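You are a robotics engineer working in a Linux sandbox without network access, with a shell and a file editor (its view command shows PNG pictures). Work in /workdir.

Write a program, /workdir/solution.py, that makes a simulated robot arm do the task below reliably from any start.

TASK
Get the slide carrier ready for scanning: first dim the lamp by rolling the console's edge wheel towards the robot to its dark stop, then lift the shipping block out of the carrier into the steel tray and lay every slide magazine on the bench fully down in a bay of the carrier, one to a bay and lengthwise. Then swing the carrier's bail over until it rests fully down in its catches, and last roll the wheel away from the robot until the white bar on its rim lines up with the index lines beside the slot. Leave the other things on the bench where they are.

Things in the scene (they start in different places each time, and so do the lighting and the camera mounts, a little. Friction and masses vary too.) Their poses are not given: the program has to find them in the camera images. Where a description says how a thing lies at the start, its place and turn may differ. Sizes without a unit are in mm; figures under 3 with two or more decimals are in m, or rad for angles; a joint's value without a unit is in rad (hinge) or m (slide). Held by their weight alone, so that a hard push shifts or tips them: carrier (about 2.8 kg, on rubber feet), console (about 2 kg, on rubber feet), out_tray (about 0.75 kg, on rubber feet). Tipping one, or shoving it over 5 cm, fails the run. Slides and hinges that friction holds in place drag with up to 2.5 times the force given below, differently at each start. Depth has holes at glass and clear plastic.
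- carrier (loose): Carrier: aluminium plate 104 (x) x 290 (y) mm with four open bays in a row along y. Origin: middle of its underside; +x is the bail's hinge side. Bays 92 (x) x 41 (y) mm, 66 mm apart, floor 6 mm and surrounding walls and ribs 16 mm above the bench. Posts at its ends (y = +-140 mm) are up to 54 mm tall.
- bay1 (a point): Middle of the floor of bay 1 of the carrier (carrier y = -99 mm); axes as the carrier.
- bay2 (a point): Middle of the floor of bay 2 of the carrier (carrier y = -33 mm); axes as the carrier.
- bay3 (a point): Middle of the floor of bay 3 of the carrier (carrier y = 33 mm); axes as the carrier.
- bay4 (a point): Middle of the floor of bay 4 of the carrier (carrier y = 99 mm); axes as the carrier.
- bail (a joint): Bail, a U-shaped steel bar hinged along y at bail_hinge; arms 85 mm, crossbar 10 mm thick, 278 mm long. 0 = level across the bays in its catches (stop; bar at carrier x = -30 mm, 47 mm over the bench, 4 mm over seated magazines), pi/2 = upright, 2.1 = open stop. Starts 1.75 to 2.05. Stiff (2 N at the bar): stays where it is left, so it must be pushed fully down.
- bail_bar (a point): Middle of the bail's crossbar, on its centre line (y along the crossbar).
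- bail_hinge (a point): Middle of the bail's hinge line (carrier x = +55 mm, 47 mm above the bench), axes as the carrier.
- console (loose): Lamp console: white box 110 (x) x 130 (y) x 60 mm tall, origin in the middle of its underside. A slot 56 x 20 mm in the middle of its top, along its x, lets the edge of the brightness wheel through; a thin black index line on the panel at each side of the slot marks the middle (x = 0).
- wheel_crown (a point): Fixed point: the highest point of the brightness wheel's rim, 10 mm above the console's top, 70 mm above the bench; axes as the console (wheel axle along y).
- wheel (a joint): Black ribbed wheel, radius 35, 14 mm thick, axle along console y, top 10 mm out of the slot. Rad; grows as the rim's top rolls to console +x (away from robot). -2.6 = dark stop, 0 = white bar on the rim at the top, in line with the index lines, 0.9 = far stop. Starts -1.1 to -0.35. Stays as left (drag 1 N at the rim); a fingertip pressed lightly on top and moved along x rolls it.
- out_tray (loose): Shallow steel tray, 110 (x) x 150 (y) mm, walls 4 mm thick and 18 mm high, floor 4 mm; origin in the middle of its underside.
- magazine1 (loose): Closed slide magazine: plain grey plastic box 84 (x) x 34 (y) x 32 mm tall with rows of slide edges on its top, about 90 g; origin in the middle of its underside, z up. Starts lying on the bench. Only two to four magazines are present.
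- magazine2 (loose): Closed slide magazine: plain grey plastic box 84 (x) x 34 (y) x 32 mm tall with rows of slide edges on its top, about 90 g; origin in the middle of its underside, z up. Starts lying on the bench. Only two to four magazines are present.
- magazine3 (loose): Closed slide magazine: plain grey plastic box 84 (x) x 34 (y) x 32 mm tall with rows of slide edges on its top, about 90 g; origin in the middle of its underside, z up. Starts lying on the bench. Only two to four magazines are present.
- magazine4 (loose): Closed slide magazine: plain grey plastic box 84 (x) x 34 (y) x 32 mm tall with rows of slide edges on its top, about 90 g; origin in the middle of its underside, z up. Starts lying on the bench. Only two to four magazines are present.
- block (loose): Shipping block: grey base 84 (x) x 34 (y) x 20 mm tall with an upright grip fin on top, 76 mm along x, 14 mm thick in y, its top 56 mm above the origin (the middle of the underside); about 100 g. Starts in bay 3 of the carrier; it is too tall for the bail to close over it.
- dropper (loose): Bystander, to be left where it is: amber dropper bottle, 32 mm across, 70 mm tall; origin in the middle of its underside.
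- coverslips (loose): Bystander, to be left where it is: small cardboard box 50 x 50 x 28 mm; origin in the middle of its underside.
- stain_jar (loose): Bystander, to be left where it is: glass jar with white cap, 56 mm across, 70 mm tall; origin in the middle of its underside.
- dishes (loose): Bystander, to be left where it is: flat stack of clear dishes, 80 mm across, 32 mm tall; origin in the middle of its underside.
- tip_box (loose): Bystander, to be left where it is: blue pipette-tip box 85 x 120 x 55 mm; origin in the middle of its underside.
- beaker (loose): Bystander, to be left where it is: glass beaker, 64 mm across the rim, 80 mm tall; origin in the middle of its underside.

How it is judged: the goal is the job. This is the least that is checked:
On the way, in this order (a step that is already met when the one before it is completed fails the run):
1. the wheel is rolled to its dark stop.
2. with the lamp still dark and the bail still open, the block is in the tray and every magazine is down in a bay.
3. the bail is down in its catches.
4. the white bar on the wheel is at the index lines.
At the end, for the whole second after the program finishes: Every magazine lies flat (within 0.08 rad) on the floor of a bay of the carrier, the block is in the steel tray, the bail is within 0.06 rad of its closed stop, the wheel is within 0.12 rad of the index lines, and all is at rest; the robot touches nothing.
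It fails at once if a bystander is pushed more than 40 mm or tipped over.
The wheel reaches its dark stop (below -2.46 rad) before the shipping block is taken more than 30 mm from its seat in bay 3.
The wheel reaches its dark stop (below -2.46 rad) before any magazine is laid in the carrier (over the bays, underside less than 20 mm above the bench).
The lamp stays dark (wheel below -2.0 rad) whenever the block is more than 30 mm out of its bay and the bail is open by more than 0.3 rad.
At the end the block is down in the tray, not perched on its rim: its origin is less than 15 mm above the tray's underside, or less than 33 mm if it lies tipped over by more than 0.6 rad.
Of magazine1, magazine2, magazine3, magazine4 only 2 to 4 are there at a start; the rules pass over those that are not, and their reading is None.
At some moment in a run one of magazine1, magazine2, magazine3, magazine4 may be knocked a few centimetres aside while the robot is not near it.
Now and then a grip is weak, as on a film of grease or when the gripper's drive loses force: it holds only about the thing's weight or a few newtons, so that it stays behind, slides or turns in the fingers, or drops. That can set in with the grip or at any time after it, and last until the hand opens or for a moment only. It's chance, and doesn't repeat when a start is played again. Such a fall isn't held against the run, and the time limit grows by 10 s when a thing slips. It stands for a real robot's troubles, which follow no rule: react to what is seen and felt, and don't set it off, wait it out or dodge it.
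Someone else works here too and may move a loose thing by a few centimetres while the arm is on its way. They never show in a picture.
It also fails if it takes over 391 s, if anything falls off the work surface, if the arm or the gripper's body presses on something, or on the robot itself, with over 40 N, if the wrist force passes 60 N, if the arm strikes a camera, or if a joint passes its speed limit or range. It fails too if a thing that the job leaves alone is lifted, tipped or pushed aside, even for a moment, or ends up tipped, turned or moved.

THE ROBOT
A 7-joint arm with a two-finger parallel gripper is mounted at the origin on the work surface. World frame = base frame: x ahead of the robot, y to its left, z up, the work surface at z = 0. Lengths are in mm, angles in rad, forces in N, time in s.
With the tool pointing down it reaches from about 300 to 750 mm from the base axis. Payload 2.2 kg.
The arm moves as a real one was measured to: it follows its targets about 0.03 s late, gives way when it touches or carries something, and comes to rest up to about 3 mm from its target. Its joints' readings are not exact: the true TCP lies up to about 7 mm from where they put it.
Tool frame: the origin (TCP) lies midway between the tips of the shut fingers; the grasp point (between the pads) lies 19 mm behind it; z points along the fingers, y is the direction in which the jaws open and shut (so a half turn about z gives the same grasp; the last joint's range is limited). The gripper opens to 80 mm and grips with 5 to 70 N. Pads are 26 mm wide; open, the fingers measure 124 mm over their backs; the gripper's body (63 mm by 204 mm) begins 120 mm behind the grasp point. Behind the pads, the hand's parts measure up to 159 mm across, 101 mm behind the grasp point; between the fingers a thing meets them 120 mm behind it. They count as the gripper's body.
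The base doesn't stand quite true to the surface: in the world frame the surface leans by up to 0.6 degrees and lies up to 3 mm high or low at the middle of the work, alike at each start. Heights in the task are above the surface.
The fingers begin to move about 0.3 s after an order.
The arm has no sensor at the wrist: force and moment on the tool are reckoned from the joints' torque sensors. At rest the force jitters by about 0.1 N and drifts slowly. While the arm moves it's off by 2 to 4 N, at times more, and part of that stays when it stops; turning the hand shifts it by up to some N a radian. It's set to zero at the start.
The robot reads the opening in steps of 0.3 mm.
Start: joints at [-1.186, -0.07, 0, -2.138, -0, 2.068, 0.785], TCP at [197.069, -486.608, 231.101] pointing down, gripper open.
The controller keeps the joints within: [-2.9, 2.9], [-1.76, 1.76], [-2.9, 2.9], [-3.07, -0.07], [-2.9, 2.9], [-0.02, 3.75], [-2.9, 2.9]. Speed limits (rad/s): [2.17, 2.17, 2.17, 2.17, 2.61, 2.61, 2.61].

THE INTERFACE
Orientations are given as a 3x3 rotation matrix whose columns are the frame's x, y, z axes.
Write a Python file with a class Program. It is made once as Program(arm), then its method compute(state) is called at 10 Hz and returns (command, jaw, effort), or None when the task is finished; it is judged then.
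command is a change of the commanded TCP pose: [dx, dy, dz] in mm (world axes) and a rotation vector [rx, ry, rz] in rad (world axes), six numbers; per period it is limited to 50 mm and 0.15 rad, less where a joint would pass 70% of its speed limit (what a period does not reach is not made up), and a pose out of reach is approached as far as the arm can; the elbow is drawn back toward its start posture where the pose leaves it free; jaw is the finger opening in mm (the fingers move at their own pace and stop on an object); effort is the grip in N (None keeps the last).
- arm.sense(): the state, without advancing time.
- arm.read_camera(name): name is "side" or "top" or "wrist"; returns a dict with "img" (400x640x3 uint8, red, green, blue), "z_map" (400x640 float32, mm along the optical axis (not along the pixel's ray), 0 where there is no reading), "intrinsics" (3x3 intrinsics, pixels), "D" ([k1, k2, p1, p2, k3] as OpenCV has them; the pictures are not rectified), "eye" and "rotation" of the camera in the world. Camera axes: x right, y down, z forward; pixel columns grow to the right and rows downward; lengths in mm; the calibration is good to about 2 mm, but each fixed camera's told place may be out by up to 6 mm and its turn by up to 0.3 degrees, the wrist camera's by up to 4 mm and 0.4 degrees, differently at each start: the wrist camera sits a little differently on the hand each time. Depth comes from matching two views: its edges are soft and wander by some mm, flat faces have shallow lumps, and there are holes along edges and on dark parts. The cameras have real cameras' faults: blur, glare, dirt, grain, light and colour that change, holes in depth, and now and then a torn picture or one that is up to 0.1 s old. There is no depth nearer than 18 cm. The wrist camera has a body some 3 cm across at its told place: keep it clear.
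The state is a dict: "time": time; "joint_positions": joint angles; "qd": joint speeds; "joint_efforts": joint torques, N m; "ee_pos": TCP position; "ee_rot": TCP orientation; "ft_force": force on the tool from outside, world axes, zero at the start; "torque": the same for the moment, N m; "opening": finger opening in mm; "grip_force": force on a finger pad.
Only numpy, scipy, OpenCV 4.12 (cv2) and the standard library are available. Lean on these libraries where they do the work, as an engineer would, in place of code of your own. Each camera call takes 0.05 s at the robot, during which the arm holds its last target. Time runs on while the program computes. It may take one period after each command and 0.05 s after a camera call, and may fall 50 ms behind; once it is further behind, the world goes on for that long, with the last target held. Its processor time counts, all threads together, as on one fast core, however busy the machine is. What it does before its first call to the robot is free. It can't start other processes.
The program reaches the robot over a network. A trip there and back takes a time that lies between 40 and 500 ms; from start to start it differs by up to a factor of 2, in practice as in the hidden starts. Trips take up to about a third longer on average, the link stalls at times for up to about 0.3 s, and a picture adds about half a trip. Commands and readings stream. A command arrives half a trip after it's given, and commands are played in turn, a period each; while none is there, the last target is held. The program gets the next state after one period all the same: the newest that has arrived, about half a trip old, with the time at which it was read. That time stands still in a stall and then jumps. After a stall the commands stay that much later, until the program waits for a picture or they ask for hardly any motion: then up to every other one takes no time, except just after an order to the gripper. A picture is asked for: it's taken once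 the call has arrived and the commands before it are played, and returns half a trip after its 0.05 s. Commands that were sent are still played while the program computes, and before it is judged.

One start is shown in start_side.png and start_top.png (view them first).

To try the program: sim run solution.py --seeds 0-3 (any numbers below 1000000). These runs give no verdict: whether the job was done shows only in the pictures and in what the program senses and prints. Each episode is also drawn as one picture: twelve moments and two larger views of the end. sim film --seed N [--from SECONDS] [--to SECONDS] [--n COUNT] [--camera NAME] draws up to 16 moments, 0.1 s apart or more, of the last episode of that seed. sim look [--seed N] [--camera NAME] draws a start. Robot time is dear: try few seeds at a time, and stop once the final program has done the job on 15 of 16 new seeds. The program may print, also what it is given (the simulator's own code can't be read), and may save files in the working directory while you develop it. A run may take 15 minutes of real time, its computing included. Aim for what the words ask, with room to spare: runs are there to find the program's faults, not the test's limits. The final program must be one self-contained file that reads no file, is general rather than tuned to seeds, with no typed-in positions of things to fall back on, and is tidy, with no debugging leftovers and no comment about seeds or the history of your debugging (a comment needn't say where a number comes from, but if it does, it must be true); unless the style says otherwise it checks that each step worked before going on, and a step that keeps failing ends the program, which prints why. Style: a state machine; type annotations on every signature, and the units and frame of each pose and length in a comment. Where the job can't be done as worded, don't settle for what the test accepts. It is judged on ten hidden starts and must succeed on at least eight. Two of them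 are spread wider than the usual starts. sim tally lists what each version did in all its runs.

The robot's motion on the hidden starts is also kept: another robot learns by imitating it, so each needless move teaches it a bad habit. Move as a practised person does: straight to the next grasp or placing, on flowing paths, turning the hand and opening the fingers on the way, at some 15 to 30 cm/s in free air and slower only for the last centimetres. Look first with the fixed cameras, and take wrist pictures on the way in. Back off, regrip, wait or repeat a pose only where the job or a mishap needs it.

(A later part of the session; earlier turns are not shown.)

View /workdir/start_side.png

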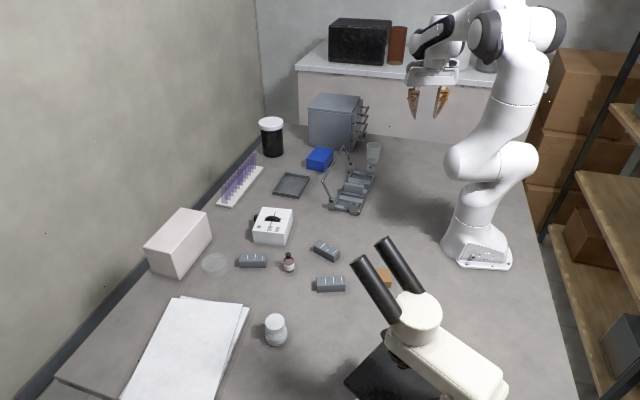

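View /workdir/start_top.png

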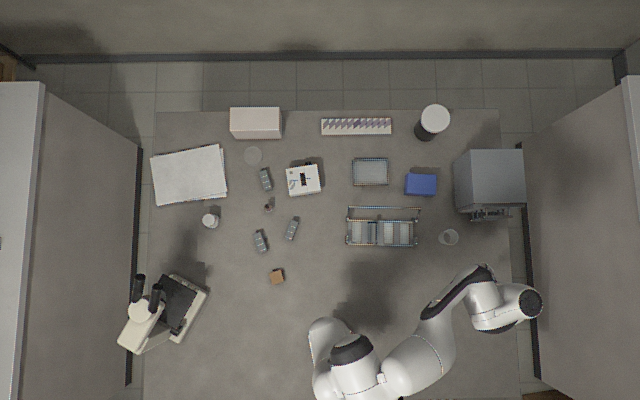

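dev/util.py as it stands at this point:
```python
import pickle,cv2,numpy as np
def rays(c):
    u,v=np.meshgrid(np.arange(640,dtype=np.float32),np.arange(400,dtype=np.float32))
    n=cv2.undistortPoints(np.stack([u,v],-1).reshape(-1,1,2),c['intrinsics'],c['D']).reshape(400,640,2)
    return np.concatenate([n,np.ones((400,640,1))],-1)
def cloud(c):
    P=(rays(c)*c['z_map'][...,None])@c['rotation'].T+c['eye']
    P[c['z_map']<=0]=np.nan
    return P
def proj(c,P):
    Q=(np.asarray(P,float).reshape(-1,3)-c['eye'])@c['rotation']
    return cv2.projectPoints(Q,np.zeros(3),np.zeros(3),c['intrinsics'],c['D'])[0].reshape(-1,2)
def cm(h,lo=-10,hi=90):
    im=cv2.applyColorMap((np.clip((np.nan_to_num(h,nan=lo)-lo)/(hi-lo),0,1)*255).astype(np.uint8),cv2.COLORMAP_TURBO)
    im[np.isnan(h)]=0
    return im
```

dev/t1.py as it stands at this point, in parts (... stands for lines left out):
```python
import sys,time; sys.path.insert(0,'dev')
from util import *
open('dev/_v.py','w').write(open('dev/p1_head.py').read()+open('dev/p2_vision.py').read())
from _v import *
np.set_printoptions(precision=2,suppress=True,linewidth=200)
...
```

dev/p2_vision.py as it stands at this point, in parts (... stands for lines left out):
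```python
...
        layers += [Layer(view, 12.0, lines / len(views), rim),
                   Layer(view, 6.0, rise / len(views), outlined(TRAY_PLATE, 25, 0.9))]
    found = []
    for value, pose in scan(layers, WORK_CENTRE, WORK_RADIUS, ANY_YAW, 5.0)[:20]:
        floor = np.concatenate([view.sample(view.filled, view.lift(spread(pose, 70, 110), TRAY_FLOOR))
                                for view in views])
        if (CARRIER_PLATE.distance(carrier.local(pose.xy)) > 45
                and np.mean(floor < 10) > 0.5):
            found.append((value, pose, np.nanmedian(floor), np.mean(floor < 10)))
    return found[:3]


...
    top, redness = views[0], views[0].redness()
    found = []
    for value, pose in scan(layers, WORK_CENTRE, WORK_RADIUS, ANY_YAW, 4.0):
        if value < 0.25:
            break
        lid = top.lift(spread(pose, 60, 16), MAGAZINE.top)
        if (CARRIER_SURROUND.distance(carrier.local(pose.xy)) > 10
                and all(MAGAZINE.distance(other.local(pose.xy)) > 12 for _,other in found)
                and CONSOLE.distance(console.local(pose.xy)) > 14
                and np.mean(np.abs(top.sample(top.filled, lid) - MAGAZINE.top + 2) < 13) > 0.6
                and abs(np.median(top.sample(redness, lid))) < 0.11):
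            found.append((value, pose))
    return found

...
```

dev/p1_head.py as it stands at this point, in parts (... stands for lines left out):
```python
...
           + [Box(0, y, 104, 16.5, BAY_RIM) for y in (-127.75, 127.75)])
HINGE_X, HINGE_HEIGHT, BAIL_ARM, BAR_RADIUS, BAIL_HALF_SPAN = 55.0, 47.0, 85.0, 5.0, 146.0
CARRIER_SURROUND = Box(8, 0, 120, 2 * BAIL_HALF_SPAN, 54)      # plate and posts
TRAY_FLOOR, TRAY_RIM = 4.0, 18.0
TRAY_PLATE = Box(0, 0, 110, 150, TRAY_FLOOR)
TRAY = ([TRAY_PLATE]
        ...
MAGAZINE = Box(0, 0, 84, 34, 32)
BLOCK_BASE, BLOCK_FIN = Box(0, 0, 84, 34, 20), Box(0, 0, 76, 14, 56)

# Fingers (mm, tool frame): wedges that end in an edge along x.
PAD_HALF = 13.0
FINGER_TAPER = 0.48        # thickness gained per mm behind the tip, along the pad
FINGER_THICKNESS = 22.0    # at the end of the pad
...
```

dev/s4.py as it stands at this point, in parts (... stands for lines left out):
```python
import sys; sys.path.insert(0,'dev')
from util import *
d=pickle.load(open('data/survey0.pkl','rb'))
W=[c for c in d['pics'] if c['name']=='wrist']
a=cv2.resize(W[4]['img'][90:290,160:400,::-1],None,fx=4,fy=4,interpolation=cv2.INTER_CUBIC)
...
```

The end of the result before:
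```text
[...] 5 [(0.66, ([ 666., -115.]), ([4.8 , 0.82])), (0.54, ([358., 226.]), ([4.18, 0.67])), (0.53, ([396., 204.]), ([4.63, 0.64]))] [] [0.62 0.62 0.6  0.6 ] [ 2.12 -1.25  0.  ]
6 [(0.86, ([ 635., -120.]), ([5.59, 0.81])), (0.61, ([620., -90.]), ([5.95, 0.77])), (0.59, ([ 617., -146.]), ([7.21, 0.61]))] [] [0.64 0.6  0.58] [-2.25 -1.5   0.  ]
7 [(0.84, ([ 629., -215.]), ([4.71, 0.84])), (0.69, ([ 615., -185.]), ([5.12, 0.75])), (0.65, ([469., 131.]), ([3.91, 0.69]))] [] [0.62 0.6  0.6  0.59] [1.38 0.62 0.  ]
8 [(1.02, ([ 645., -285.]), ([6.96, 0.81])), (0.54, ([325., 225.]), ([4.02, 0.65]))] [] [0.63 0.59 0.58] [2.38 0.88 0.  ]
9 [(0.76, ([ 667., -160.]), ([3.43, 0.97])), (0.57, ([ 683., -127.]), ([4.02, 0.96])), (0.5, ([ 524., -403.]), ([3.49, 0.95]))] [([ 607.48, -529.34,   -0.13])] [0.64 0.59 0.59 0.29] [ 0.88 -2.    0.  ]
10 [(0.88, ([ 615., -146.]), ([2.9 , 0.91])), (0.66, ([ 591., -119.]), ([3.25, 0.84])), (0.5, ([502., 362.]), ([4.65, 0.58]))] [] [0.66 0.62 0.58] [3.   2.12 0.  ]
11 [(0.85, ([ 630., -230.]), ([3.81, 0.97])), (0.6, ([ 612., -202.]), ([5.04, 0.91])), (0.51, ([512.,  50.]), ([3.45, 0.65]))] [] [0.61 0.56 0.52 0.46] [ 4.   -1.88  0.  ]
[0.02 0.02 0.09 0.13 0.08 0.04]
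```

```bash
cd /workdir; python3 - <<'EOF'
s=open('dev/p2_vision.py').read()
s=s.replace('''                and np.mean(floor < 10) > 0.5):
            found.append((value, pose, np.nanmedian(floor), np.mean(floor < 10)))
''','''                and np.sum(floor < 10) > 0.55 * np.sum(floor < 25)):
            found.append(pose)
''').replace("for value, pose in scan(layers, WORK_CENTRE, WORK_RADIUS, ANY_YAW, 5.0)[:20]","for _, pose in scan(layers, WORK_CENTRE, WORK_RADIUS, ANY_YAW, 5.0)[:20]")
s=s.replace("if value < 0.25:","if value < 0.35:").replace("for _,other in found","for other in found").replace("found.append((value, pose))","found.append(pose)")
s=s.replace("        if (CARRIER_SURROUND.distance(carrier.local(pose.xy)) > 10\n","        if (CARRIER_SURROUND.distance(carrier.local(pose.xy)) > 10\n                and BAIL_SWEEP.distance(carrier.local(pose.xy)) > 20\n")
s+='''def read_bays(view: View, carrier: Pose) -> tuple[set[int], set[int]]:
    """The bays seen to hold a magazine that is fully down, and the bays seen to be empty."""
    seated, empty = set(), set()
    lid = BAY_FLOOR + MAGAZINE.top
    for bay, y in enumerate(BAY_Y):
        xy = spread(carrier.moved(0, y), 66, 18)
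        heights = view.sample(view.filled, view.lift(xy, lid))
        known = heights < 80
        if known.mean() < 0.5:
            continue
        if np.mean(np.abs(heights[known] - lid) < 3) > 0.8:
            seated.add(bay)
        elif np.mean(heights[known] < BAY_RIM + 3) > 0.9:
            empty.add(bay)
    return seated, empty


def bail_angle(view: View, carrier: Pose) -> Optional[float]:
    """The open bail's angle (rad), from the top of its bar."""
    high = (view.height > HINGE_HEIGHT + 55) & (view.height < BAIL_SWEEP.top + 8)
    local, height = carrier.local(view.points[high][:, :2]), view.height[high]
    back, up = HINGE_X - local[:, 0], height - HINGE_HEIGHT
    bar = (np.abs(np.hypot(back, up) - BAIL_ARM - 3) < 6) & (np.abs(local[:, 1]) < 110)
    return float(np.median(np.arctan2(up[bar] - 4, back[bar]))) if bar.sum() > 300 else None


def white_bar_angle(view: View, console: Pose) -> Optional[float]:
    """The wheel's angle (rad) from its white bar; None if the bar is not in sight."""
    angles = np.arange(-0.74, 0.741, 0.01)
    grey = cv2.medianBlur(view.img, 3).min(axis=2).astype(np.float32)
    rim = np.stack([console.xy + np.c_[WHEEL_RADIUS * np.sin(angles), np.full(len(angles), y)]
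                    @ turn(console.yaw).T for y in np.linspace(-4, 4, 7)])
    profile = np.median(view.sample(grey, view.lift(rim, WHEEL_AXLE + WHEEL_RADIUS * np.cos(angles))),
                        axis=0)
    panel = np.nanmedian(view.sample(grey, view.lift(spread(console.moved(0, -35), 70, 30), CONSOLE.top)))
    profile = ndimage.uniform_filter1d(np.nan_to_num(profile), 5)
    dark, peak = np.median(profile), int(np.argmax(profile))
    if not profile[peak] - dark > 0.45 * (panel - dark):
        return None
    runs, _ = ndimage.label(profile > 0.4 * dark + 0.6 * profile[peak])
    return float(angles[runs == runs[peak]].mean())


def has_slide_edges(view: View, pose: Pose, top: float) -> bool:
    """Whether a magazine's face at the given height shows its glass slides as holes in depth."""
    holes = cv2.blur(np.isnan(view.height).astype(np.float32), (5, 5))
    return bool(np.nanmean(view.sample(holes, view.lift(spread(pose, 66, 16), top))) > 0.05)


def finger_mask(view: View, tcp: Array, tool: Array, opening: float) -> Array:
    """The pixels that the fingers cover, with a margin for their blurred edges."""
    mask = np.zeros(view.height.shape, np.uint8)
    for side in (-1, 1):
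        corners = [(x, side * (opening / 2 + y), -behind) for x in (-PAD_HALF, PAD_HALF)
                   for behind in (0, 45, 100) for y in (0, FINGER_TAPER * behind)]
        outline = view.pixels(tcp + np.array(corners) @ tool.T).astype(np.int32)
        cv2.fillConvexPoly(mask, cv2.convexHull(outline), 1)
    return cv2.dilate(mask, np.ones((23, 23))) > 0


def surface_points(view: View, ignore: Array) -> Array:
    """(world x, world y, height) in mm of the tops of things, without the blur at their edges."""
    slope = cv2.morphologyEx(np.nan_to_num(view.filled, nan=-99), cv2.MORPH_GRADIENT, np.ones((3, 3)))
    keep = (view.height > 9) & (view.height < CLUTTER + 5) & (slope < 5) & ~ignore
    return np.c_[view.points[keep][:, :2], view.height[keep]][::2]


def glass_points(view: View, ignore: Array) -> Array:
    """(world x, world y, height) in mm of what leaves wide holes in depth, at a guessed height."""
    holes = cv2.erode(np.isnan(view.height).astype(np.uint8), np.ones((7, 7))) > 0
    xy = view.crossing(view.rays[holes & ~ignore][::4], 45.0)
    return np.c_[xy, np.full(len(xy), 50.0)]


class Lump(NamedTuple):
    """The part of a thing that the fingers can reach: its pose, width (mm) and top height (mm)."""
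    pose: Pose
    width: float
    top: float


def find_lumps(points: Array, known: Sequence[tuple[Pose, Box]], depth: float) -> list[Lump]:
    """Things as long as a magazine or the block, however they lie, besides the known shapes.

    The outline is that of each thing's uppermost depth (mm).
    """
    for frame, box in known:
        points = points[(box.distance(frame.local(points[:, :2])) > 4) | (points[:, 2] > box.top + 4)]
    if len(points) < 100:
        return []
    cells = ((points[:, :2] - points[:, :2].min(axis=0)) / 2).astype(int)
    grid = np.zeros(cells.max(axis=0) + 1, np.uint8)
    grid[cells[:, 0], cells[:, 1]] = 1
    labels, count = ndimage.label(cv2.dilate(grid, np.ones((4, 4))))
    labels = labels[cells[:, 0], cells[:, 1]]
    lumps = []
    for label in range(1, count + 1):
        part = points[labels == label]
        if len(part) < 200:
            continue
        top = float(np.median(part[part[:, 2] > np.percentile(part[:, 2], 97) - 14, 2]))
        xy = part[part[:, 2] > top - depth + 4, :2]
        _, sides, degrees = cv2.minAreaRect(xy.astype(np.float32))
        frame = Pose(0, 0, np.radians(degrees) + (np.pi / 2 if sides[0] < sides[1] else 0))
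        low, high = np.percentile(frame.local(xy), (0.5, 99.5), axis=0)
        length, width = high - low
        if 62 < length < 96 and 7 < width < 66:
            lumps.append(Lump(frame.moved(*(low + high) / 2), width + 2, top))
    return lumps


def held_magazine(view: View, tcp: Array, tool: Array) -> Optional[tuple[float, float]]:
    """How the magazine sits in the fingers, from the strip of its top that shows between them.

    Returns (ahead, hang) in mm, tool frame: x of the middle of its underside, z of its lowest edge.
    """
    local = (view.points[::2, ::2].reshape(-1, 3) - tcp) @ tool
    strip = local[(np.abs(local[:, 1]) < 10) & (np.abs(local[:, 0]) < 70) & (np.abs(local[:, 2]) < 36)]
    if len(strip) < 150:
        return None
    lid = np.ones(len(strip), bool)
    for band in (6.0, 3.0, 2.0):
        slope, level = np.polyfit(strip[lid, 0], strip[lid, 2], 1)
        lid = np.abs(strip[:, 2] - slope * strip[:, 0] - level) < band
        if lid.sum() < 100:
            return None
    # Along the top's plane, the magazine ends where the bench comes into sight.
    x = np.arange(-75.0, 75.0, 0.5)
    line = np.stack([np.c_[x, np.full(len(x), y), slope * x + level] for y in (-9, -4, 0, 4, 9)])
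    far = (view.height < tcp[2] - 50).astype(np.float32)
    covered = np.nan_to_num(view.sample(far, tcp + line @ tool.T), nan=1.0).mean(axis=0) < 0.5
    runs, _ = ndimage.label(covered)
    span = x[runs == runs[np.argmin(np.abs(x - np.median(strip[lid, 0])))]]
    pitch = np.arctan(slope)
    if abs((span[-1] - span[0]) / np.cos(pitch) - MAGAZINE.length) > 12:
        return None
    middle = (span[0] + span[-1]) / 2
    return (float(middle - MAGAZINE.top * np.sin(pitch)),
            float(slope * middle + level + MAGAZINE.top * np.cos(pitch)
                  + MAGAZINE.length / 2 * abs(np.sin(pitch))))


'''
open('dev/p2_vision.py','w').write(s)
s=open('dev/p1_head.py').read()
s=s.replace("TRAY_FLOOR, TRAY_RIM = ","""CARRIER_POSTS = [Box(x, y, length, 16, 54) for x, length in ((-30, 34), (58, 30)) for y in (-140, 140)]
BAIL_SWEEP = Box(80, 0, 40, 2 * BAIL_HALF_SPAN, 137)          # where the open bail can be
TRAY_FLOOR, TRAY_RIM = """)
s=s.replace("\n# Fingers (mm","CLUTTER = 80.0             # the tallest of the other things on the bench\n\n# Fingers (mm")
open('dev/p1_head.py','w').write(s)
EOF
cat > dev/p3_motion.py <<'EOF'
# ---------------------------------------------------------------------------------------------
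# Planning
# ---------------------------------------------------------------------------------------------

PERIOD = 0.1                                     # s
CRUISE, APPROACH, CREEP = 280.0, 170.0, 45.0     # mm/s: free air, near things, last centimetre
ACCELERATION = 650.0                             # mm/s^2
TURN_RATE = 1.0                                  # rad/s
MARGIN = 12.0                                    # mm kept clear above things
BULK = 54.0                                      # mm, radius around the TCP kept clear of the bail


class Leg(NamedTuple):
    """A stretch of path: its end (mm, world), top speed (mm/s) and corner rounding there (mm)."""
    end: Array
    speed: float
    rounding: float = 0.0


def leg(xy: Array, z: float, speed: float, rounding: float = 0.0) -> Leg:
    """A leg to world xy and z (mm)."""
    return Leg(np.array([xy[0], xy[1], z]), speed, rounding)


def trajectory(start: Array, legs: Sequence[Leg], least_time: float) -> Array:
    """TCP positions (mm, world), one per period, along the legs from rest to rest."""
    stops = [Leg(start, 0.0)]
    for item in legs:
        if np.linalg.norm(item.end - stops[-1].end) > 0.3:
            stops.append(item)
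    if len(stops) == 1:
        return np.tile(start, (1 + int(least_time / PERIOD), 1))
    points, limits = [start], [stops[1].speed]
    for before, here, after in zip(stops, stops[1:], stops[2:] + [None]):
        if after is None or here.rounding == 0:
            points.append(here.end)
            limits.append(here.speed)
            continue
        back, ahead = before.end - here.end, after.end - here.end
        room = min(here.rounding, np.linalg.norm(points[-1] - here.end),
                   np.linalg.norm(ahead) * (0.5 if after.rounding else 1.0))
        for t in np.linspace(0, 1, 25):
            points.append(here.end + room * ((1 - t) ** 2 * back / np.linalg.norm(back)
                                             + t ** 2 * ahead / np.linalg.norm(ahead)))
            limits.append(here.speed if t <= 0.5 else after.speed)
    knots = np.r_[0, np.cumsum(np.linalg.norm(np.diff(points, axis=0), axis=1) + 1e-9)]
    along, step = np.linspace(0, knots[-1], int(knots[-1]) + 4, retstep=True)
    path = np.stack([np.interp(along, knots, axis) for axis in np.transpose(points)], axis=1)
    bend = ndimage.uniform_filter1d(np.linalg.norm(np.diff(path, 2, axis=0), axis=1), 3) / step ** 2
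    square = np.array(limits)[np.searchsorted(knots, along - 1e-9)] ** 2
    square[1:-1] = np.minimum(square[1:-1], 1.5 * ACCELERATION / (bend + 1e-9))
    square[[0, -1]] = 0
    ramp = 2 * ACCELERATION * along
    square = np.minimum(np.minimum.accumulate(square - ramp) + ramp,
                        np.minimum.accumulate((square + ramp)[::-1])[::-1] - ramp)
    speed = np.sqrt(np.maximum(square, 0))
    times = np.r_[0, np.cumsum(2 * step / (speed[:-1] + speed[1:]))]
    ticks = np.linspace(0, times[-1], 1 + int(np.ceil(max(times[-1], least_time) / PERIOD)))
    ticks = np.r_[ticks, ticks[-1]]
    samples = np.stack([np.interp(ticks, times, axis) for axis in path.T], axis=1)
    return (samples[:-1] + samples[1:]) / 2


def near_bail(carrier: Pose, xy: Array) -> Array:
    """Whether a hand at world xy could touch the open bail unless it is above it."""
    return BAIL_SWEEP.distance(carrier.local(xy)) < BULK


def past_bail(carrier: Pose, start: Array, goal: Array, hang: float) -> list[Leg]:
    """Legs between start and goal (mm, world) that keep the hand and its load off the open bail.

    They lead round the front if that is enough, and else over the top.
    """
    line = np.linspace(start, goal, 80)
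    over = BAIL_SWEEP.top + MARGIN + hang
    blocked = near_bail(carrier, line[:, :2]) & (line[:, 2] < over - 1)
    if not blocked.any():
        return []
    for y in (170, -170, 215, -215):
        corner = carrier.at(-12, y)
        if not any(near_bail(carrier, np.linspace(end[:2], corner, 60)).any() for end in (start, goal)):
            return [leg(corner, max(start[2], goal[2]), CRUISE, 60)]
    crossing = line[near_bail(carrier, line[:, :2])]
    return [leg(point, max(point[2], over), CRUISE, 35) for point in crossing[[0, -1]]]


class Grasp(NamedTuple):
    """Where to close the fingers: TCP pose, TCP height (mm) and the opening (mm) on the way in."""
    pose: Pose
    level: float
    opening: float


def plan_grasp(lump: Lump, depth: float, others: Array) -> Grasp:
    """The most central grasp, up to depth (mm) below the top, that keeps clear of other things.

    others holds (world x, world y, height) in mm.
    """
    local = np.c_[lump.pose.local(others[:, :2]), others[:, 2]]
    local = local[(np.abs(local[:, 0]) < 60) & (np.abs(local[:, 1]) < 100)
                  & (np.abs(local[:, 1]) > lump.width / 2 + 2)]
    rated = []
    for shift in (0, -8, 8, -16, 16, -24, 22):
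        for play in (18, 12, 7):
            for higher in (0, 5):
                level, opening = lump.top - depth + higher, min(lump.width + play, 80)
                x, y, above = (local[local[:, 2] > level - 3] - (3 + shift, 0, level)).T
                thickness = np.minimum(FINGER_TAPER * above, FINGER_THICKNESS + (above - 45) / 4)
                gaps = np.maximum(np.abs(x) - PAD_HALF, np.abs(y) - opening / 2 - thickness)
                clearance = np.sort(np.r_[gaps, np.full(5, 8.0)])[4]
                rated.append((clearance - 0.12 * abs(shift) + 0.1 * play - 0.3 * higher,
                              Grasp(lump.pose.moved(3 + shift, 0), level, opening)))
    return max(rated)[1]


TIP_FLAT = 10.5        # mm either side of the TCP over which the shut fingers' edge is straight
STROKE = 52.0          # mm of rim rolled by one stroke at most
PRESS = 6.0            # mm that the arm is aimed into the wheel; its give makes this about 9 N


def rim_slope(roll: float) -> float:
    """Angle (rad) from the crown at which the fingers touch the rim, roll mm from mid-stroke."""
    return float(roll - np.clip(roll, -TIP_FLAT, TIP_FLAT)) / WHEEL_RADIUS


def on_rim(console: Pose, bench: float, roll: float, gap: float) -> Array:
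    """TCP position (mm, world) gap mm off the wheel's rim, roll mm from mid-stroke."""
    angle, radius = rim_slope(roll), WHEEL_RADIUS + gap
    x = np.clip(roll, -TIP_FLAT, TIP_FLAT) + radius * np.sin(angle)
    return np.array([*console.at(x, 0), bench + WHEEL_AXLE + radius * np.cos(angle)])


def bar_place(angle: float) -> tuple[float, float]:
    """Carrier x and height (mm) of the bail's bar at a bail angle."""
    return HINGE_X - BAIL_ARM * np.cos(angle), HINGE_HEIGHT + BAIL_ARM * np.sin(angle)


def bail_sweep(carrier: Pose, bench: float, angle: float) -> list[Leg]:
    """Legs that push the bail over with the side of the shut fingers and down with their tips."""
    def beside(at: float, gap: float, up: float, speed: float, rounding: float = 0.0) -> Leg:
        x, height = bar_place(at)
        return leg(carrier.at(x + gap, 0), bench + height + up, speed, rounding)

    side, change = PAD_HALF + BAR_RADIUS, 0.72
    legs = []
    if angle > change + 0.15:
        legs += [leg(carrier.at(bar_place(angle)[0] + side + 14, 0),
                     bench + BAIL_SWEEP.top + MARGIN, APPROACH, 16),
                 beside(angle, side + 12, -14, APPROACH, 10)]
        legs += [beside(at, side, -14, 110 if at < angle - 0.1 else 60, 4)
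                 for at in np.linspace(angle, change, 12)]
        legs += [beside(change, side + 5, 20, APPROACH, 14)]
        angle = change
    legs += [beside(angle, 0, 20, APPROACH, 10)]
    legs += [beside(at, 0, BAR_RADIUS, 80, 4) for at in np.linspace(angle, 0.1, 6)]
    return legs + [beside(0, 0, BAR_RADIUS - 7, CREEP)]


EOF
cat > dev/p4_prog.py <<'EOF'
# ---------------------------------------------------------------------------------------------
# The robot
# ---------------------------------------------------------------------------------------------

Motion = Generator[Array, None, Any]     # yields one command per period and returns a result
GRIP = 35.0                              # N


class Robot:
    """Follows paths, works the gripper and takes pictures."""

    def __init__(self, arm: Any) -> None:
        self.arm = arm
        self.state: dict[str, Any] = arm.sense()
        self.felt: list[dict[str, Any]] = []                  # the states since it was last cleared
        self.pos = np.array(self.state["ee_pos"], float)      # commanded TCP, mm, world
        self.rot = np.array(self.state["ee_rot"], float)      # commanded orientation, world
        self.jaw = 80.0                                       # commanded opening, mm
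        self.holding: Optional[float] = None                  # width of the thing held, mm
        self.dropped_at: Optional[Array] = None               # mm, world: the TCP when it was lost
        self.mount_place, self.mount_turn = np.zeros(3), np.eye(3)    # told camera pose, tool frame
        self.mount_error = np.zeros(3)                        # mm, tool frame

    @property
    def yaw(self) -> float:
        return float(np.arctan2(self.rot[1, 0], self.rot[0, 0]))

    def update(self, state: dict[str, Any]) -> None:
        """Take in a new state and notice a thing leaving the fingers."""
        if state["time"] > self.state["time"]:
            self.felt.append(state)
        self.state = state
        if self.holding is not None and state["opening"] < self.holding - 7:
            self.holding, self.dropped_at = None, np.array(state["ee_pos"])

    def step(self, pos: Array, yaw: float) -> Array:
        """The command that takes the commanded pose to pos (mm, world) and yaw."""
        rot = pointing_down(yaw)
        command = np.r_[pos - self.pos, Rotation.from_matrix(rot @ self.rot.T).as_rotvec()]
        self.pos, self.rot = np.array(pos), rot
        return command

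    def follow(self, legs: Sequence[Leg], yaw: Optional[float] = None, jaw: Optional[float] = None,
               lead: float = 0.0, tail: float = 0.0) -> Motion:
        """Move along the legs; brake if the load is lost.

        The hand turns to yaw and the fingers go to jaw (mm) on the way, but not within lead mm of
        the start or tail mm of the end.
        """
        first_yaw = self.yaw
        swing = 0.0 if yaw is None else yaw - first_yaw
        least_time = 0.0
        for _ in range(4):
            path = trajectory(self.pos, legs, least_time)
            free = ((np.linalg.norm(path - self.pos, axis=1) >= lead)
                    & (np.linalg.norm(path - path[-1], axis=1) >= tail))
            free |= not free.any()
            shortfall = 1.5 * abs(swing) / TURN_RATE / (free.sum() * PERIOD)
            if shortfall <= 1:
                break
            least_time = len(path) * PERIOD * shortfall
        share = np.cumsum(free) / free.sum()
        yaws = first_yaw + swing * share ** 2 * (3 - 2 * share)
        loaded = self.holding is not None
        command = np.zeros(6)
        for pos, heading, clear in zip(path, yaws, free):
            if loaded and self.holding is None:
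                for slowing in (0.7, 0.4, 0.15):
                    yield self.step(self.pos + slowing * command[:3], self.yaw + slowing * command[5])
                return
            if jaw is not None and clear:
                self.jaw = jaw
            command = self.step(pos, heading)
            yield command

    def wait(self, done: Callable[[], bool], limit: float) -> Motion:
        """Hold still until done() or for limit seconds."""
        for _ in range(round(limit / PERIOD)):
            if done():
                return
            yield np.zeros(6)

    def settle(self) -> Motion:
        """Hold still until the readings show the arm at its target, or stopped short of it."""
        since = self.state["time"]

        def arrived() -> bool:
            speed = np.abs(self.state["qd"]).max()
            return (np.linalg.norm(self.state["ee_pos"] - self.pos) < 3 and speed < 0.08
                    or self.state["time"] > since + 0.3 and speed < 0.015)

        yield from self.wait(arrived, 1.5)

    def grip(self, width: float) -> Motion:
        """Close the fingers; returns whether they hold something about width mm wide."""
        self.jaw, self.dropped_at = 0.0, None
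        self.felt.clear()

        def stopped() -> bool:
            return self.state["opening"] < width - 10 or (
                len(self.felt) > 3 and self.felt[-1]["grip_force"] > 0.2
                and abs(self.felt[-1]["opening"] - self.felt[-2]["opening"]) < 1)

        yield from self.wait(stopped, 2.0)
        if abs(self.state["opening"] - width) < 8:
            self.holding = self.state["opening"]
        return self.holding is not None

    def release(self, opening: float) -> Motion:
        """Open the fingers to opening (mm) and give them the time they need to let go."""
        self.jaw, self.holding = opening, None
        yield from self.wait(lambda: False, 0.4)

    def fixed_views(self) -> list[View]:
        """Top and side pictures."""
        return [View(self.arm.read_camera(name), np.zeros(3), 6.0) for name in ("top", "side")]

    def calibrate(self) -> None:
        """Find the wrist camera's true place from the open fingers; the arm must be at rest."""
        view = View(self.arm.read_camera("wrist"), np.zeros(3), 2.0)
        tcp, tool = self.state["ee_pos"], self.state["ee_rot"]
        self.mount_place, self.mount_turn = (view.eye - tcp) @ tool, tool.T @ view.rot
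        self.mount_error = mount_error(view, tcp, tool, min(self.state["opening"], 80.0))

    def wrist_view(self) -> View:
        """A wrist picture, taken at rest.  Later moves count from where the arm really stands."""
        shot = self.arm.read_camera("wrist")
        self.rot = shot["rotation"] @ self.mount_turn.T
        self.pos = shot["eye"] - self.rot @ self.mount_place
        return View(shot, self.rot @ self.mount_error, 2.0)


# ---------------------------------------------------------------------------------------------
# The job
# ---------------------------------------------------------------------------------------------

class State(Enum):
    SURVEY = auto()
    DIM_LAMP = auto()
    PICK_BLOCK = auto()
    STOW_BLOCK = auto()
    PICK_MAGAZINE = auto()
    SEAT_MAGAZINE = auto()
    CHECK_LOAD = auto()
    CLOSE_BAIL = auto()
    SET_WHEEL = auto()
    DONE = auto()


@dataclass
class Setback(Exception):
    """A step did not work: why, and the state from which to try again."""
    reason: str
    resume: State


MAX_SETBACKS = 6                       # per state
DARK_STOP, BRIGHTEST_START = -2.6, -0.35      # wheel angles, rad
MAGAZINE_BITE, BLOCK_BITE = 18.0, 26.0        # mm of the thing's height between the fingers
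LOOK_HEIGHT = CLUTTER + MARGIN + MAGAZINE.top - MAGAZINE_BITE     # mm, TCP above the bench


class Program:
    """The state machine: each state is a generator of commands that returns the next state."""

    def __init__(self, arm: Any) -> None:
        self.robot = Robot(arm)
        # What is known of the scene; poses are in the world frame.
        self.console: Pose
        self.carrier: Pose
        self.block: Pose
        self.trays: list[Pose] = []            # likeliest first
        self.magazines: list[Pose] = []        # still to be loaded
        self.false_leads: list[Pose] = []      # where a magazine was looked for in vain
        self.seated: set[int] = set()          # bays that are loaded
        self.magazine_count = 0                # magazines known to exist
        self.bail: Optional[float] = None      # rad, as last seen; None until then
        self.wheel = BRIGHTEST_START           # rad, best guess
        # The load in the fingers (mm, tool frame): x of its middle and z of its underside.
        self.ahead, self.hang = 0.0, 0.0
        self.commands = self.run()

    def compute(self, state: dict[str, Any]) -> Optional[tuple[Array, float, float]]:
        self.robot.update(state)
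        command = next(self.commands, None)
        return None if command is None else (command, self.robot.jaw, GRIP)

    def run(self) -> Motion:
        handlers: dict[State, Callable[[], Motion]] = {
            State.SURVEY: self.survey, State.DIM_LAMP: self.dim_lamp,
            State.PICK_BLOCK: self.pick_block, State.STOW_BLOCK: self.stow_block,
            State.PICK_MAGAZINE: self.pick_magazine, State.SEAT_MAGAZINE: self.seat_magazine,
            State.CHECK_LOAD: self.check_load, State.CLOSE_BAIL: self.close_bail,
            State.SET_WHEEL: self.set_wheel}
        setbacks = dict.fromkeys(State, 0)
        state = State.SURVEY
        while state is not State.DONE:
            try:
                state = yield from handlers[state]()
            except Setback as setback:
                setbacks[state] += 1
                print(f"{self.robot.state['time']:.1f} s, {state.name}: {setback.reason}")
                if setbacks[state] >= MAX_SETBACKS:
                    print(f"Giving up: {state.name} keeps failing ({setback.reason}).")
                    return
                state = setback.resume
        print(f"{self.robot.state['time']:.1f} s: done, {len(self.seated)} magazines loaded.")

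    # Getting about

    def look_from(self, place: Pose, height: float, jaw: Optional[float] = None) -> Motion:
        """Rise clear, fly to the TCP pose and height (mm) and return a wrist picture from there."""
        robot = self.robot
        hang = self.hang if robot.holding is not None else 0.0
        bail_is_up = self.bail is None or self.bail > 0.3
        xy = place.xy * min(1.0, 735.0 / np.linalg.norm(place.xy))
        if bail_is_up and near_bail(self.carrier, xy):
            height = max(height, BAIL_SWEEP.top + MARGIN + hang)
        start, goal = robot.pos.copy(), np.array([*xy, height])
        start[2] = max(start[2], min(height, max(LOOK_HEIGHT, CLUTTER + MARGIN + hang)))
        legs = past_bail(self.carrier, start, goal, hang) if bail_is_up else []
        legs = [Leg(start, CRUISE, 35)] + legs + [Leg(goal, CRUISE)]
        yield from robot.follow(legs, place.yaw, jaw, lead=min(35.0, start[2] - robot.pos[2]))
        yield np.zeros(6)
        return robot.wrist_view()

    def lower_to(self, place: Pose, z: float, creep: float) -> Motion:
        """Line up over the TCP pose and go down to world z, slowly for the last creep (mm)."""
        robot = self.robot
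        drop = robot.pos[2] - z
        offset = np.linalg.norm(place.xy - robot.pos[:2])
        sink = min(0.3 * offset, 10.0, max(drop - creep - 20, 0))
        legs = [leg(place.xy, robot.pos[2] - sink, APPROACH, 26),
                leg(place.xy, z + creep, APPROACH), leg(place.xy, z, CREEP)]
        yield from robot.follow(legs, place.yaw, tail=min(45.0, drop / 2))

    def facing(self, pose: Pose) -> Pose:
        """The pose or its half turn: the one nearer the carrier's yaw that the wrist can reach."""
        return pose._replace(yaw=fold(pose.yaw, max(self.carrier.yaw, np.arctan2(pose.y, pose.x) - 0.3)))

    def fixtures(self) -> list[tuple[Pose, Box]]:
        """The shapes that are where they belong."""
        on_carrier = ([CARRIER_PLATE._replace(top=BAY_RIM)] + CARRIER_POSTS
                      + [Box(70, y, 40, 12, BAIL_SWEEP.top) for y in (-140, 140)]
                      + [Box(0, BAY_Y[bay], 90, 39, BAY_FLOOR + MAGAZINE.top) for bay in self.seated])
        return ([(self.carrier, box) for box in on_carrier] + [(self.console, CONSOLE)]
                + [(self.trays[0], TRAY_PLATE._replace(top=TRAY_RIM - 3))])

    def surroundings(self, view: View) -> tuple[Array, Array]:
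        """Seen surfaces, and all that the fingers must miss: (world x, world y, height) in mm."""
        robot = self.robot
        fingers = finger_mask(view, robot.pos, robot.rot, robot.jaw)
        surfaces = surface_points(view, fingers)
        glass = glass_points(view, fingers)
        glass = glass[~near_bail(self.carrier, glass[:, :2])]
        arms = [(*self.carrier.at(HINGE_X + lean * up, y), HINGE_HEIGHT + up)
                for y in (-BAIL_HALF_SPAN, BAIL_HALF_SPAN) for lean in (0.2, 0.35, 0.5)
                for up in range(0, 85, 3)]
        return surfaces, np.vstack([surfaces, glass, arms])

    def take(self, view: View, lump: Lump, bite: float, others: Array, tall: float) -> Motion:
        """Grasp a thing that is tall mm high; returns whether it is held."""
        robot = self.robot
        lump = lump._replace(pose=self.facing(lump.pose))
        grasp = plan_grasp(lump, bite, others)
        z = view.bench_z(grasp.pose.xy) + grasp.level
        robot.jaw = grasp.opening
        yield from self.lower_to(grasp.pose, z, 8)
        held = yield from robot.grip(lump.width)
        short = robot.state["ee_pos"][2] - z
        if not held or short > 6:
            yield from robot.release(grasp.opening)
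            return False
        self.ahead = float(grasp.pose.local(lump.pose.xy)[0])
        self.hang = tall - (lump.top - grasp.level) + short
        return True

    def lost_load(self) -> Optional[Pose]:
        """Where the load left the fingers, if it did."""
        robot = self.robot
        if robot.holding is not None:
            return None
        return Pose(*robot.dropped_at[:2], robot.yaw)

    # The wheel

    def look_at_wheel(self, resume: State) -> Motion:
        """Fly to the console, measure it and return the picture."""
        for _ in range(2):
            expected = self.console
            view = yield from self.look_from(expected.moved(-32, 0), 122.0, jaw=0.0)
            found = find_box(view, [CONSOLE], expected.xy, 80.0, expected.yaw + np.arange(-0.4, 0.41, 0.08))
            if not found:
                self.console = spot_console(self.robot.fixed_views()[0]) or expected
                raise Setback("the console is not where it was seen", resume)
            self.console = found[0]
            if np.linalg.norm(self.console.xy - expected.xy) < 45:
                break
        return view

    def stroke(self, bench: float, length: float) -> Motion:
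        """Roll the rim by length (mm, + is away from the robot) and stay pressed on it.

        Returns the drag (N) over the end of the stroke and how much higher (mm) than expected
        the crown was felt; None if the wheel was not touched.
        """
        robot, console = self.robot, self.console
        rolls = np.linspace(-length / 2, length / 2, 13)
        hover = on_rim(console, bench, rolls[0], 14.0)
        hover[2] = bench + WHEEL_AXLE + WHEEL_RADIUS + 12
        legs = [leg(robot.pos, max(robot.pos[2], hover[2]), APPROACH, 10), Leg(hover, APPROACH, 9)]
        legs += [Leg(on_rim(console, bench, roll, -PRESS), 55.0) for roll in rolls]
        robot.felt.clear()
        yield from robot.follow(legs, console.yaw, tail=0.0 if robot.pos[2] < hover[2] else 40.0)
        yield from robot.settle()

        places = np.array([state["ee_pos"] for state in robot.felt])
        forces = np.array([state["ft_force"] for state in robot.felt])
        x, height = console.local(places[:, :2])[:, 0], places[:, 2] - bench
        crown = WHEEL_AXLE + WHEEL_RADIUS
        aloft = np.flatnonzero(height > crown + 6)
        if len(aloft) == 0:
            return None
        forces -= np.median(forces[aloft[-6:]], axis=0)
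        down = np.arange(len(x)) > aloft[-1] + 2
        middle, end = down & (np.abs(x) < TIP_FLAT), down & (x * np.sign(length) > abs(length) / 2 - 20)
        if not middle.any() or not end.any() or np.median(forces[down, 2]) < 1.5:
            return None
        slopes = np.arcsin((x - np.clip(x, -TIP_FLAT, TIP_FLAT)) / WHEEL_RADIUS)
        along = (forces[:, :2] @ turn(console.yaw))[:, 0] * np.cos(slopes) - forces[:, 2] * np.sin(slopes)
        return float(np.median(-np.sign(length) * along[end])), float(np.median(height[middle]) - crown)

    # States

    def survey(self) -> Motion:
        """Map the bench with the fixed cameras."""
        views = self.robot.fixed_views()
        self.robot.calibrate()
        console, carrier = spot_console(views[0]), spot_carrier(views[0])
        if console is None or carrier is None:
            yield np.zeros(6)
            raise Setback("the console or the carrier is not to be seen", State.SURVEY)
        self.console, self.carrier = console, carrier
        self.block = carrier.moved(0, BAY_Y[BLOCK_BAY])
        self.trays = spot_trays(views, carrier)
        self.magazines = spot_magazines(views, carrier, console)
        if not self.trays or not self.magazines:
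            yield np.zeros(6)
            raise Setback("the tray or the magazines are not to be seen", State.SURVEY)
        return State.DIM_LAMP

    def dim_lamp(self) -> Motion:
        """Roll the wheel towards the robot until the fingers are felt to skid on it."""
        view = yield from self.look_at_wheel(State.DIM_LAMP)
        bench = view.bench_z(self.console.xy)
        for _ in range(4):
            felt = yield from self.stroke(bench, -STROKE)
            if felt is None:
                raise Setback("the fingers missed the wheel", State.DIM_LAMP)
            drag, excess = felt
            bench += excess
            self.robot.mount_error[2] -= excess
            self.wheel = max(self.wheel - STROKE / WHEEL_RADIUS, DARK_STOP)
            if self.wheel == DARK_STOP and drag > 3.5:
                return State.PICK_BLOCK
        raise Setback("the wheel's dark stop was not felt", State.DIM_LAMP)

    def pick_block(self) -> Motion:
        """Grasp the block: in its bay by the fin, or however it lies after a fall."""
        in_bay = np.linalg.norm(self.block.xy - self.carrier.at(0, BAY_Y[BLOCK_BAY])) < 10
        view = yield from self.look_from(self.block.moved(-30, 0), 110.0 if in_bay else 150.0,
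                                         jaw=32.0 if in_bay else 80.0)
        self.carrier = find_carrier(view, self.carrier) or self.carrier
        self.trays[0] = find_tray(view, self.trays[0]) or self.trays[0]
        surfaces, others = self.surroundings(view)
        lumps = [lump for lump in find_lumps(surfaces, self.fixtures(), BLOCK_BITE)
                 if not has_slide_edges(view, lump.pose, lump.top) or lump.width < 22]
        if not lumps:
            self.block = self.block_search.pop(0)
            raise Setback("the block is not in sight", State.PICK_BLOCK)
        lump = min(lumps, key=lambda item: np.linalg.norm(item.pose.xy - self.block.xy))
        self.block = self.facing(lump.pose)
        upright = lump.width < 22 and lump.top > BLOCK_FIN.top - 6
        tall = BLOCK_FIN.top if upright else BLOCK_BASE.width
        if (TRAY_PLATE.distance(self.trays[0].local(lump.pose.xy)) < -15
                and lump.top < TRAY_FLOOR + tall + 5):
            return State.PICK_MAGAZINE
        if not (yield from self.take(view, lump, BLOCK_BITE, others, tall)):
            raise Setback("the fingers did not get the block", State.PICK_BLOCK)
        return State.STOW_BLOCK

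    def stow_block(self) -> Motion:
        """Carry the block over the bail and set it down in the tray."""
        robot = self.robot
        view = yield from self.look_from(self.facing(self.trays[0]).moved(-15, 0),
                                         BAIL_SWEEP.top + MARGIN + self.hang)
        tray = find_tray(view, self.trays[0])
        if tray is None and robot.holding is not None:
            self.trays = self.trays[1:] + self.trays[:1]
            raise Setback("the tray is not where it was seen", State.STOW_BLOCK)
        if robot.holding is not None:
            self.trays = [tray]
            z = view.bench_z(tray.xy) + TRAY_FLOOR + self.hang
            yield from self.lower_to(self.facing(tray).moved(-self.ahead, 0), z - 2, 14)
            yield from robot.settle()
        if (lost := self.lost_load()) is not None:
            self.block = lost
            raise Setback("the block slipped out of the fingers", State.PICK_BLOCK)
        short = robot.state["ee_pos"][2] - z
        yield from robot.release(min(robot.holding + 14, 80))
        if short > 6:
            self.block = self.facing(tray)
            raise Setback("the block touched down early", State.PICK_BLOCK)
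        return State.PICK_MAGAZINE

    def pick_magazine(self) -> Motion:
        """Grasp the loose magazine that lies nearest the carrier."""
        if not self.magazines or len(self.seated) == len(BAY_Y):
            return State.CHECK_LOAD
        self.magazines.sort(key=lambda pose: np.linalg.norm(pose.xy - self.carrier.xy))
        expected = self.facing(self.magazines.pop(0))
        view = yield from self.look_from(expected.moved(-25, 0), LOOK_HEIGHT, jaw=52.0)
        surfaces, others = self.surroundings(view)
        lumps = [Lump(pose, MAGAZINE.width, MAGAZINE.top)
                 for pose in find_box(view, [MAGAZINE], expected.xy, 85.0, ANY_YAW[::2])
                 if CARRIER_PLATE.distance(self.carrier.local(pose.xy)) > 10]
        if not lumps:
            self.false_leads.append(expected)
            raise Setback("no magazine where one was expected", State.PICK_MAGAZINE)
        lump = min(lumps, key=lambda item: np.linalg.norm(item.pose.xy - expected.xy))
        if not (yield from self.take(view, lump, MAGAZINE_BITE, others, MAGAZINE.top)):
            self.magazines.append(lump.pose)
            raise Setback("the fingers did not get the magazine", State.PICK_MAGAZINE)
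        self.magazine_count = max(self.magazine_count, len(self.seated) + 1)
        return State.SEAT_MAGAZINE

    def seat_magazine(self) -> Motion:
        """Carry the magazine to the nearest free bay and lay it down on the floor."""
        robot = self.robot
        bay = min(set(range(len(BAY_Y))) - self.seated,
                  key=lambda i: np.linalg.norm(self.carrier.at(0, BAY_Y[i]) - robot.pos[:2]))
        view = yield from self.look_from(self.carrier.moved(-32, BAY_Y[bay]), CLUTTER + MARGIN + self.hang)
        if robot.holding is not None:
            carrier = find_carrier(view, self.carrier)
            if carrier is None:
                self.carrier = spot_carrier(robot.fixed_views()[0]) or self.carrier
                raise Setback("the carrier is not where it was seen", State.SEAT_MAGAZINE)
            self.carrier = carrier
            seen = held_magazine(view, robot.pos, robot.rot)
            print('held', seen, self.ahead, self.hang)
            place = carrier.moved(-self.ahead, BAY_Y[bay])
            z = view.bench_z(place.xy) + BAY_FLOOR + self.hang
            yield from self.lower_to(place, z - 2, 16)
            yield from robot.settle()
        if (lost := self.lost_load()) is not None:
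            self.magazines.append(lost)
            raise Setback("the magazine slipped out of the fingers", State.PICK_MAGAZINE)
        if robot.state["ee_pos"][2] - z > 5:
            raise Setback("the magazine caught on the bay's rim", State.SEAT_MAGAZINE)
        yield from robot.release(robot.holding + 8)
        self.seated.add(bay)
        return State.PICK_MAGAZINE

    def check_load(self) -> Motion:
        """See that every magazine is fully down in a bay and that none is left on the bench."""
        view = yield from self.look_from(self.carrier, BAIL_SWEEP.top + MARGIN + 4, jaw=0.0)
        carrier = find_carrier(view, self.carrier)
        if carrier is None:
            raise Setback("the carrier is not where it was seen", State.CHECK_LOAD)
        self.carrier = carrier
        self.seated, empty = read_bays(view, carrier)
        print('bays', self.seated, empty)
        self.bail, self.bench = bail_angle(view, carrier), view.bench_z(carrier.xy)
        if len(self.seated) < len(BAY_Y):
            self.magazines = spot_magazines(self.robot.fixed_views(), carrier, self.console)
            print('left', self.magazines)
        return State.CLOSE_BAIL

    def close_bail(self) -> Motion:
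        """Swing the bail over and feel that it is down in its catches."""
        robot = self.robot
        yield from robot.follow(bail_sweep(self.carrier, self.bench, self.bail or 2.1), self.carrier.yaw)
        yield from robot.settle()
        miss = robot.state["ee_pos"][2] - (self.bench + HINGE_HEIGHT + BAR_RADIUS)
        print('bail', self.bail, miss)
        self.bail = 0.0
        return State.SET_WHEEL

    def set_wheel(self) -> Motion:
        """Roll the wheel away from the robot until the white bar is seen at the index lines."""
        for _ in range(4):
            view = yield from self.look_at_wheel(State.SET_WHEEL)
            if self.wheel > DARK_STOP:
                angle = white_bar_angle(view, self.console)
                print('wheel', angle)
                if angle is not None and abs(angle) < 0.05:
                    return State.DONE
                self.wheel = -0.8 if angle is None else angle
            rim = -self.wheel * WHEEL_RADIUS
            strokes = int(np.ceil(abs(rim) / STROKE))
            for _ in range(strokes):
                yield from self.stroke(view.bench_z(self.console.xy), rim / strokes)
            self.wheel = 0.0
        raise Setback("the white bar does not come to the index lines", State.SET_WHEEL)
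EOF
cat > dev/logger.py <<'EOF'


# ---- dev logging wrapper (not part of the solution) ----
import os as _os, pickle as _pk, time as _tm
_P = Program
class _Arm:
    def __init__(s, arm, o): s.a=arm; s.o=o; s.n=0
    def sense(s): return s.a.sense()
    def read_camera(s, name):
        c=s.a.read_camera(name); r=getattr(s.o,'robot',None)
        _pk.dump(dict(c,name=name,state=s.a.sense(),me=r.mount_error.copy(),jaw=r.jaw,phase=s.o.phase,
            known={k:(tuple(v) if isinstance(v,tuple) else [tuple(x) for x in v]) for k,v in vars(s.o).items() if k in('carrier','console','block','trays','magazines')}),open(f'{s.o.dir}/{s.n:02d}_{name}.pkl','wb')); s.n+=1
        return c
class Program(_P):
    def __init__(self, arm):
        k=0
        while True:
            try: _os.makedirs(f'/workdir/data/run{k:03d}'); break
            except FileExistsError: k+=1
        self.dir=f'/workdir/data/run{k:03d}'; print('LOG',k); self.phase=''
        self.f=open(self.dir+'/log.pkl','wb')
        for n in ('survey','dim_lamp','pick_block','stow_block','pick_magazine','seat_magazine','check_load','close_bail','set_wheel'):
            def w(f=getattr(self,n),n=n):
                self.phase=n
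                return (yield from f())
            setattr(self,n,w)
        def st(bench,length,f=self.stroke):
            r=yield from f(bench,length); print(' stroke',round(length,1),None if r is None else np.round(r,1)); return r
        self.stroke=st
        super().__init__(_Arm(arm,self))
    def compute(self,s):
        t=_tm.process_time(); r=super().compute(s)
        _pk.dump(dict(s,cp=self.robot.pos.copy(),cyaw=self.robot.yaw,jaw=self.robot.jaw,phase=self.phase,cpu=_tm.process_time()-t),self.f); self.f.flush()
        return r
EOF
cat > dev/build.sh <<'EOF'
cd /workdir; cat dev/p1_head.py dev/p2_vision.py dev/p3_motion.py dev/p4_prog.py > solution.py; cat solution.py dev/logger.py > dev/logged.py
EOF
sh dev/build.sh; cat > dev/t2.py <<'EOF'
import sys,time; sys.path.insert(0,'dev'); sys.path.insert(0,'.')
from util import *
from solution import *
np.set_printoptions(precision=2,suppress=True,linewidth=200,legacy='1.25')
d=pickle.load(open('data/survey0.pkl','rb'))
T=View(d['pics'][0],np.zeros(3),6);S=View(d['pics'][1],np.zeros(3),6)
car=spot_carrier(T); tr=spot_trays([T,S],car); con=spot_console(T); mg=spot_magazines([T,S],car,con); print(car,tr[0],con,mg)
W=[View(c,np.zeros(3),2) for c in d['pics'][2:]]
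def tm(n,f,*a):
    t=time.process_time(); r=f(*a); print(n,r,round(time.process_time()-t,3)); return r
for i in (1,7): c=tm('car',find_carrier,W[i],car)
tm('tray',find_tray,W[2],tr[0]); tm('bail',bail_angle,W[2],c); tm('bays',read_bays,W[7],c)
for i in (3,4): k=tm('con',find_box,W[i],[CONSOLE],con.xy,80,con.yaw+np.arange(-.4,.41,.08)); tm('bar',white_bar_angle,W[i],k[0])
for i,m in ((5,0),(5,1),(6,0),(6,1)):
    r=tm('mag',find_box,W[i],[MAGAZINE],mg[m].xy,85,ANY_YAW[::2])
    if r: print(has_slide_edges(W[i],r[0],32))
s=d['pics'][9]['state']; fm=finger_mask(W[7],s['ee_pos'],s['ee_rot'],80)
tm('lumps',find_lumps,surface_points(W[7],fm),[(c,b) for b in [CARRIER_PLATE._replace(top=16)]+CARRIER_POSTS],26); print(c.at(0,33))
d=pickle.load(open('data/wheel0.pkl','rb')); con=Pose(*d['pics'][2]['con'])
for c in d['pics'][2:]:
    V=View(c,np.zeros(3),2); k=find_box(V,[CONSOLE],con.xy,80,con.yaw+np.arange(-.4,.41,.08)); print(k,white_bar_angle(V,k[0]))
p=trajectory(np.array([0,0,14.]),[leg((0,0),106,280,35),leg((0,300),106,280)],0); print(np.c_[p[1:],np.linalg.norm(np.diff(p,axis=0),axis=1)*10])
EOF
python3 dev/t2.py
```

```text
Pose(x=526.023321669444, y=-139.3005831389236, yaw=-0.1000000000000002) Pose(x=660.0000000000001, y=-164.9999999999999, yaw=8.881784197001252e-16) Pose(x=640.1706193134306, y=120.79257852353247, yaw=-0.30000000000000016) [Pose(x=430.4589468389944, y=421.73066958946407, yaw=0.5235987755983), Pose(x=476.7146523177021, y=194.59435955014388, yaw=0.39269908169872525)]
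car Pose(x=520.0396311128268, y=-143.69503026654507, yaw=-0.10459788352810906) 0.023
car Pose(x=520.2772262315071, y=-143.76757936065786, yaw=-0.10636208633096328) 0.028
tray Pose(x=657.9640686328655, y=-160.69058232915705, yaw=-0.08068879185484444) 0.016
bail 1.8977926401645722 0.001
bays (set(), {0, 1, 3}) 0.001
con [Pose(x=635.7495343060078, y=129.591369061952, yaw=-0.2838641773964817)] 0.013
bar -0.1799999999999995 0.008
con [Pose(x=635.8829500373896, y=129.38775846324262, yaw=-0.28615000132335716)] 0.017
bar None 0.008
mag [] 0.004
mag [Pose(x=468.0457155779984, y=192.4373812934844, yaw=0.44388103076772883)] 0.009
True
mag [Pose(x=424.2874558668822, y=425.2098493845603, yaw=0.5041115294590708)] 0.008
True
mag [Pose(x=468.1434220712289, y=192.05909920054552, yaw=0.4180378849208294)] 0.009
True
lumps [Lump(pose=Pose(x=525.7613458716304, y=-109.2748679128666, yaw=3.036336404668537), width=13.38397641252196, top=62.386199951171875)] 0.004
[ 523.78 -110.95]
[Pose(x=652.2693293941754, y=162.84663148941328, yaw=0.03384777247179133)] -0.3699999999999996
[Pose(x=654.2381714873084, y=163.21209312831516, yaw=0.028506110246128993)] 0.27000000000000085
[Pose(x=654.2478867327192, y=163.08349221576287, yaw=0.029994517629473836)] -0.36499999999999966
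[Pose(x=653.870152869405, y=163.16381144856993, yaw=0.024037185746016064)] None
[[  0.     0.    21.59  60.71]
 [  0.     0.    33.73 121.38]
 [  0.     0.    51.91 181.78]
 [  0.     0.58  72.5  206.05]
 [  0.     4.44  89.32 172.57]
 [  0.    13.68  99.96 140.9 ]
 [  0.    28.84 104.89 159.42]
 [  0.    50.36 106.   215.51]
 [  0.    76.21 106.   258.46]
 [  0.   103.27 106.   270.57]
 [  0.   130.33 106.   270.57]
 [  0.   157.38 106.   270.57]
 [  0.   184.44 106.   270.57]
 [  0.   211.5  106.   270.57]
 [  0.   238.23 106.   267.38]
 [  0.   262.06 106.   238.3 ]
 [  0.   280.27 106.   182.07]
 [  0.   292.41 106.   121.38]
 [  0.   298.48 106.    60.71]
 [  0.   300.   106.    15.19]]
```

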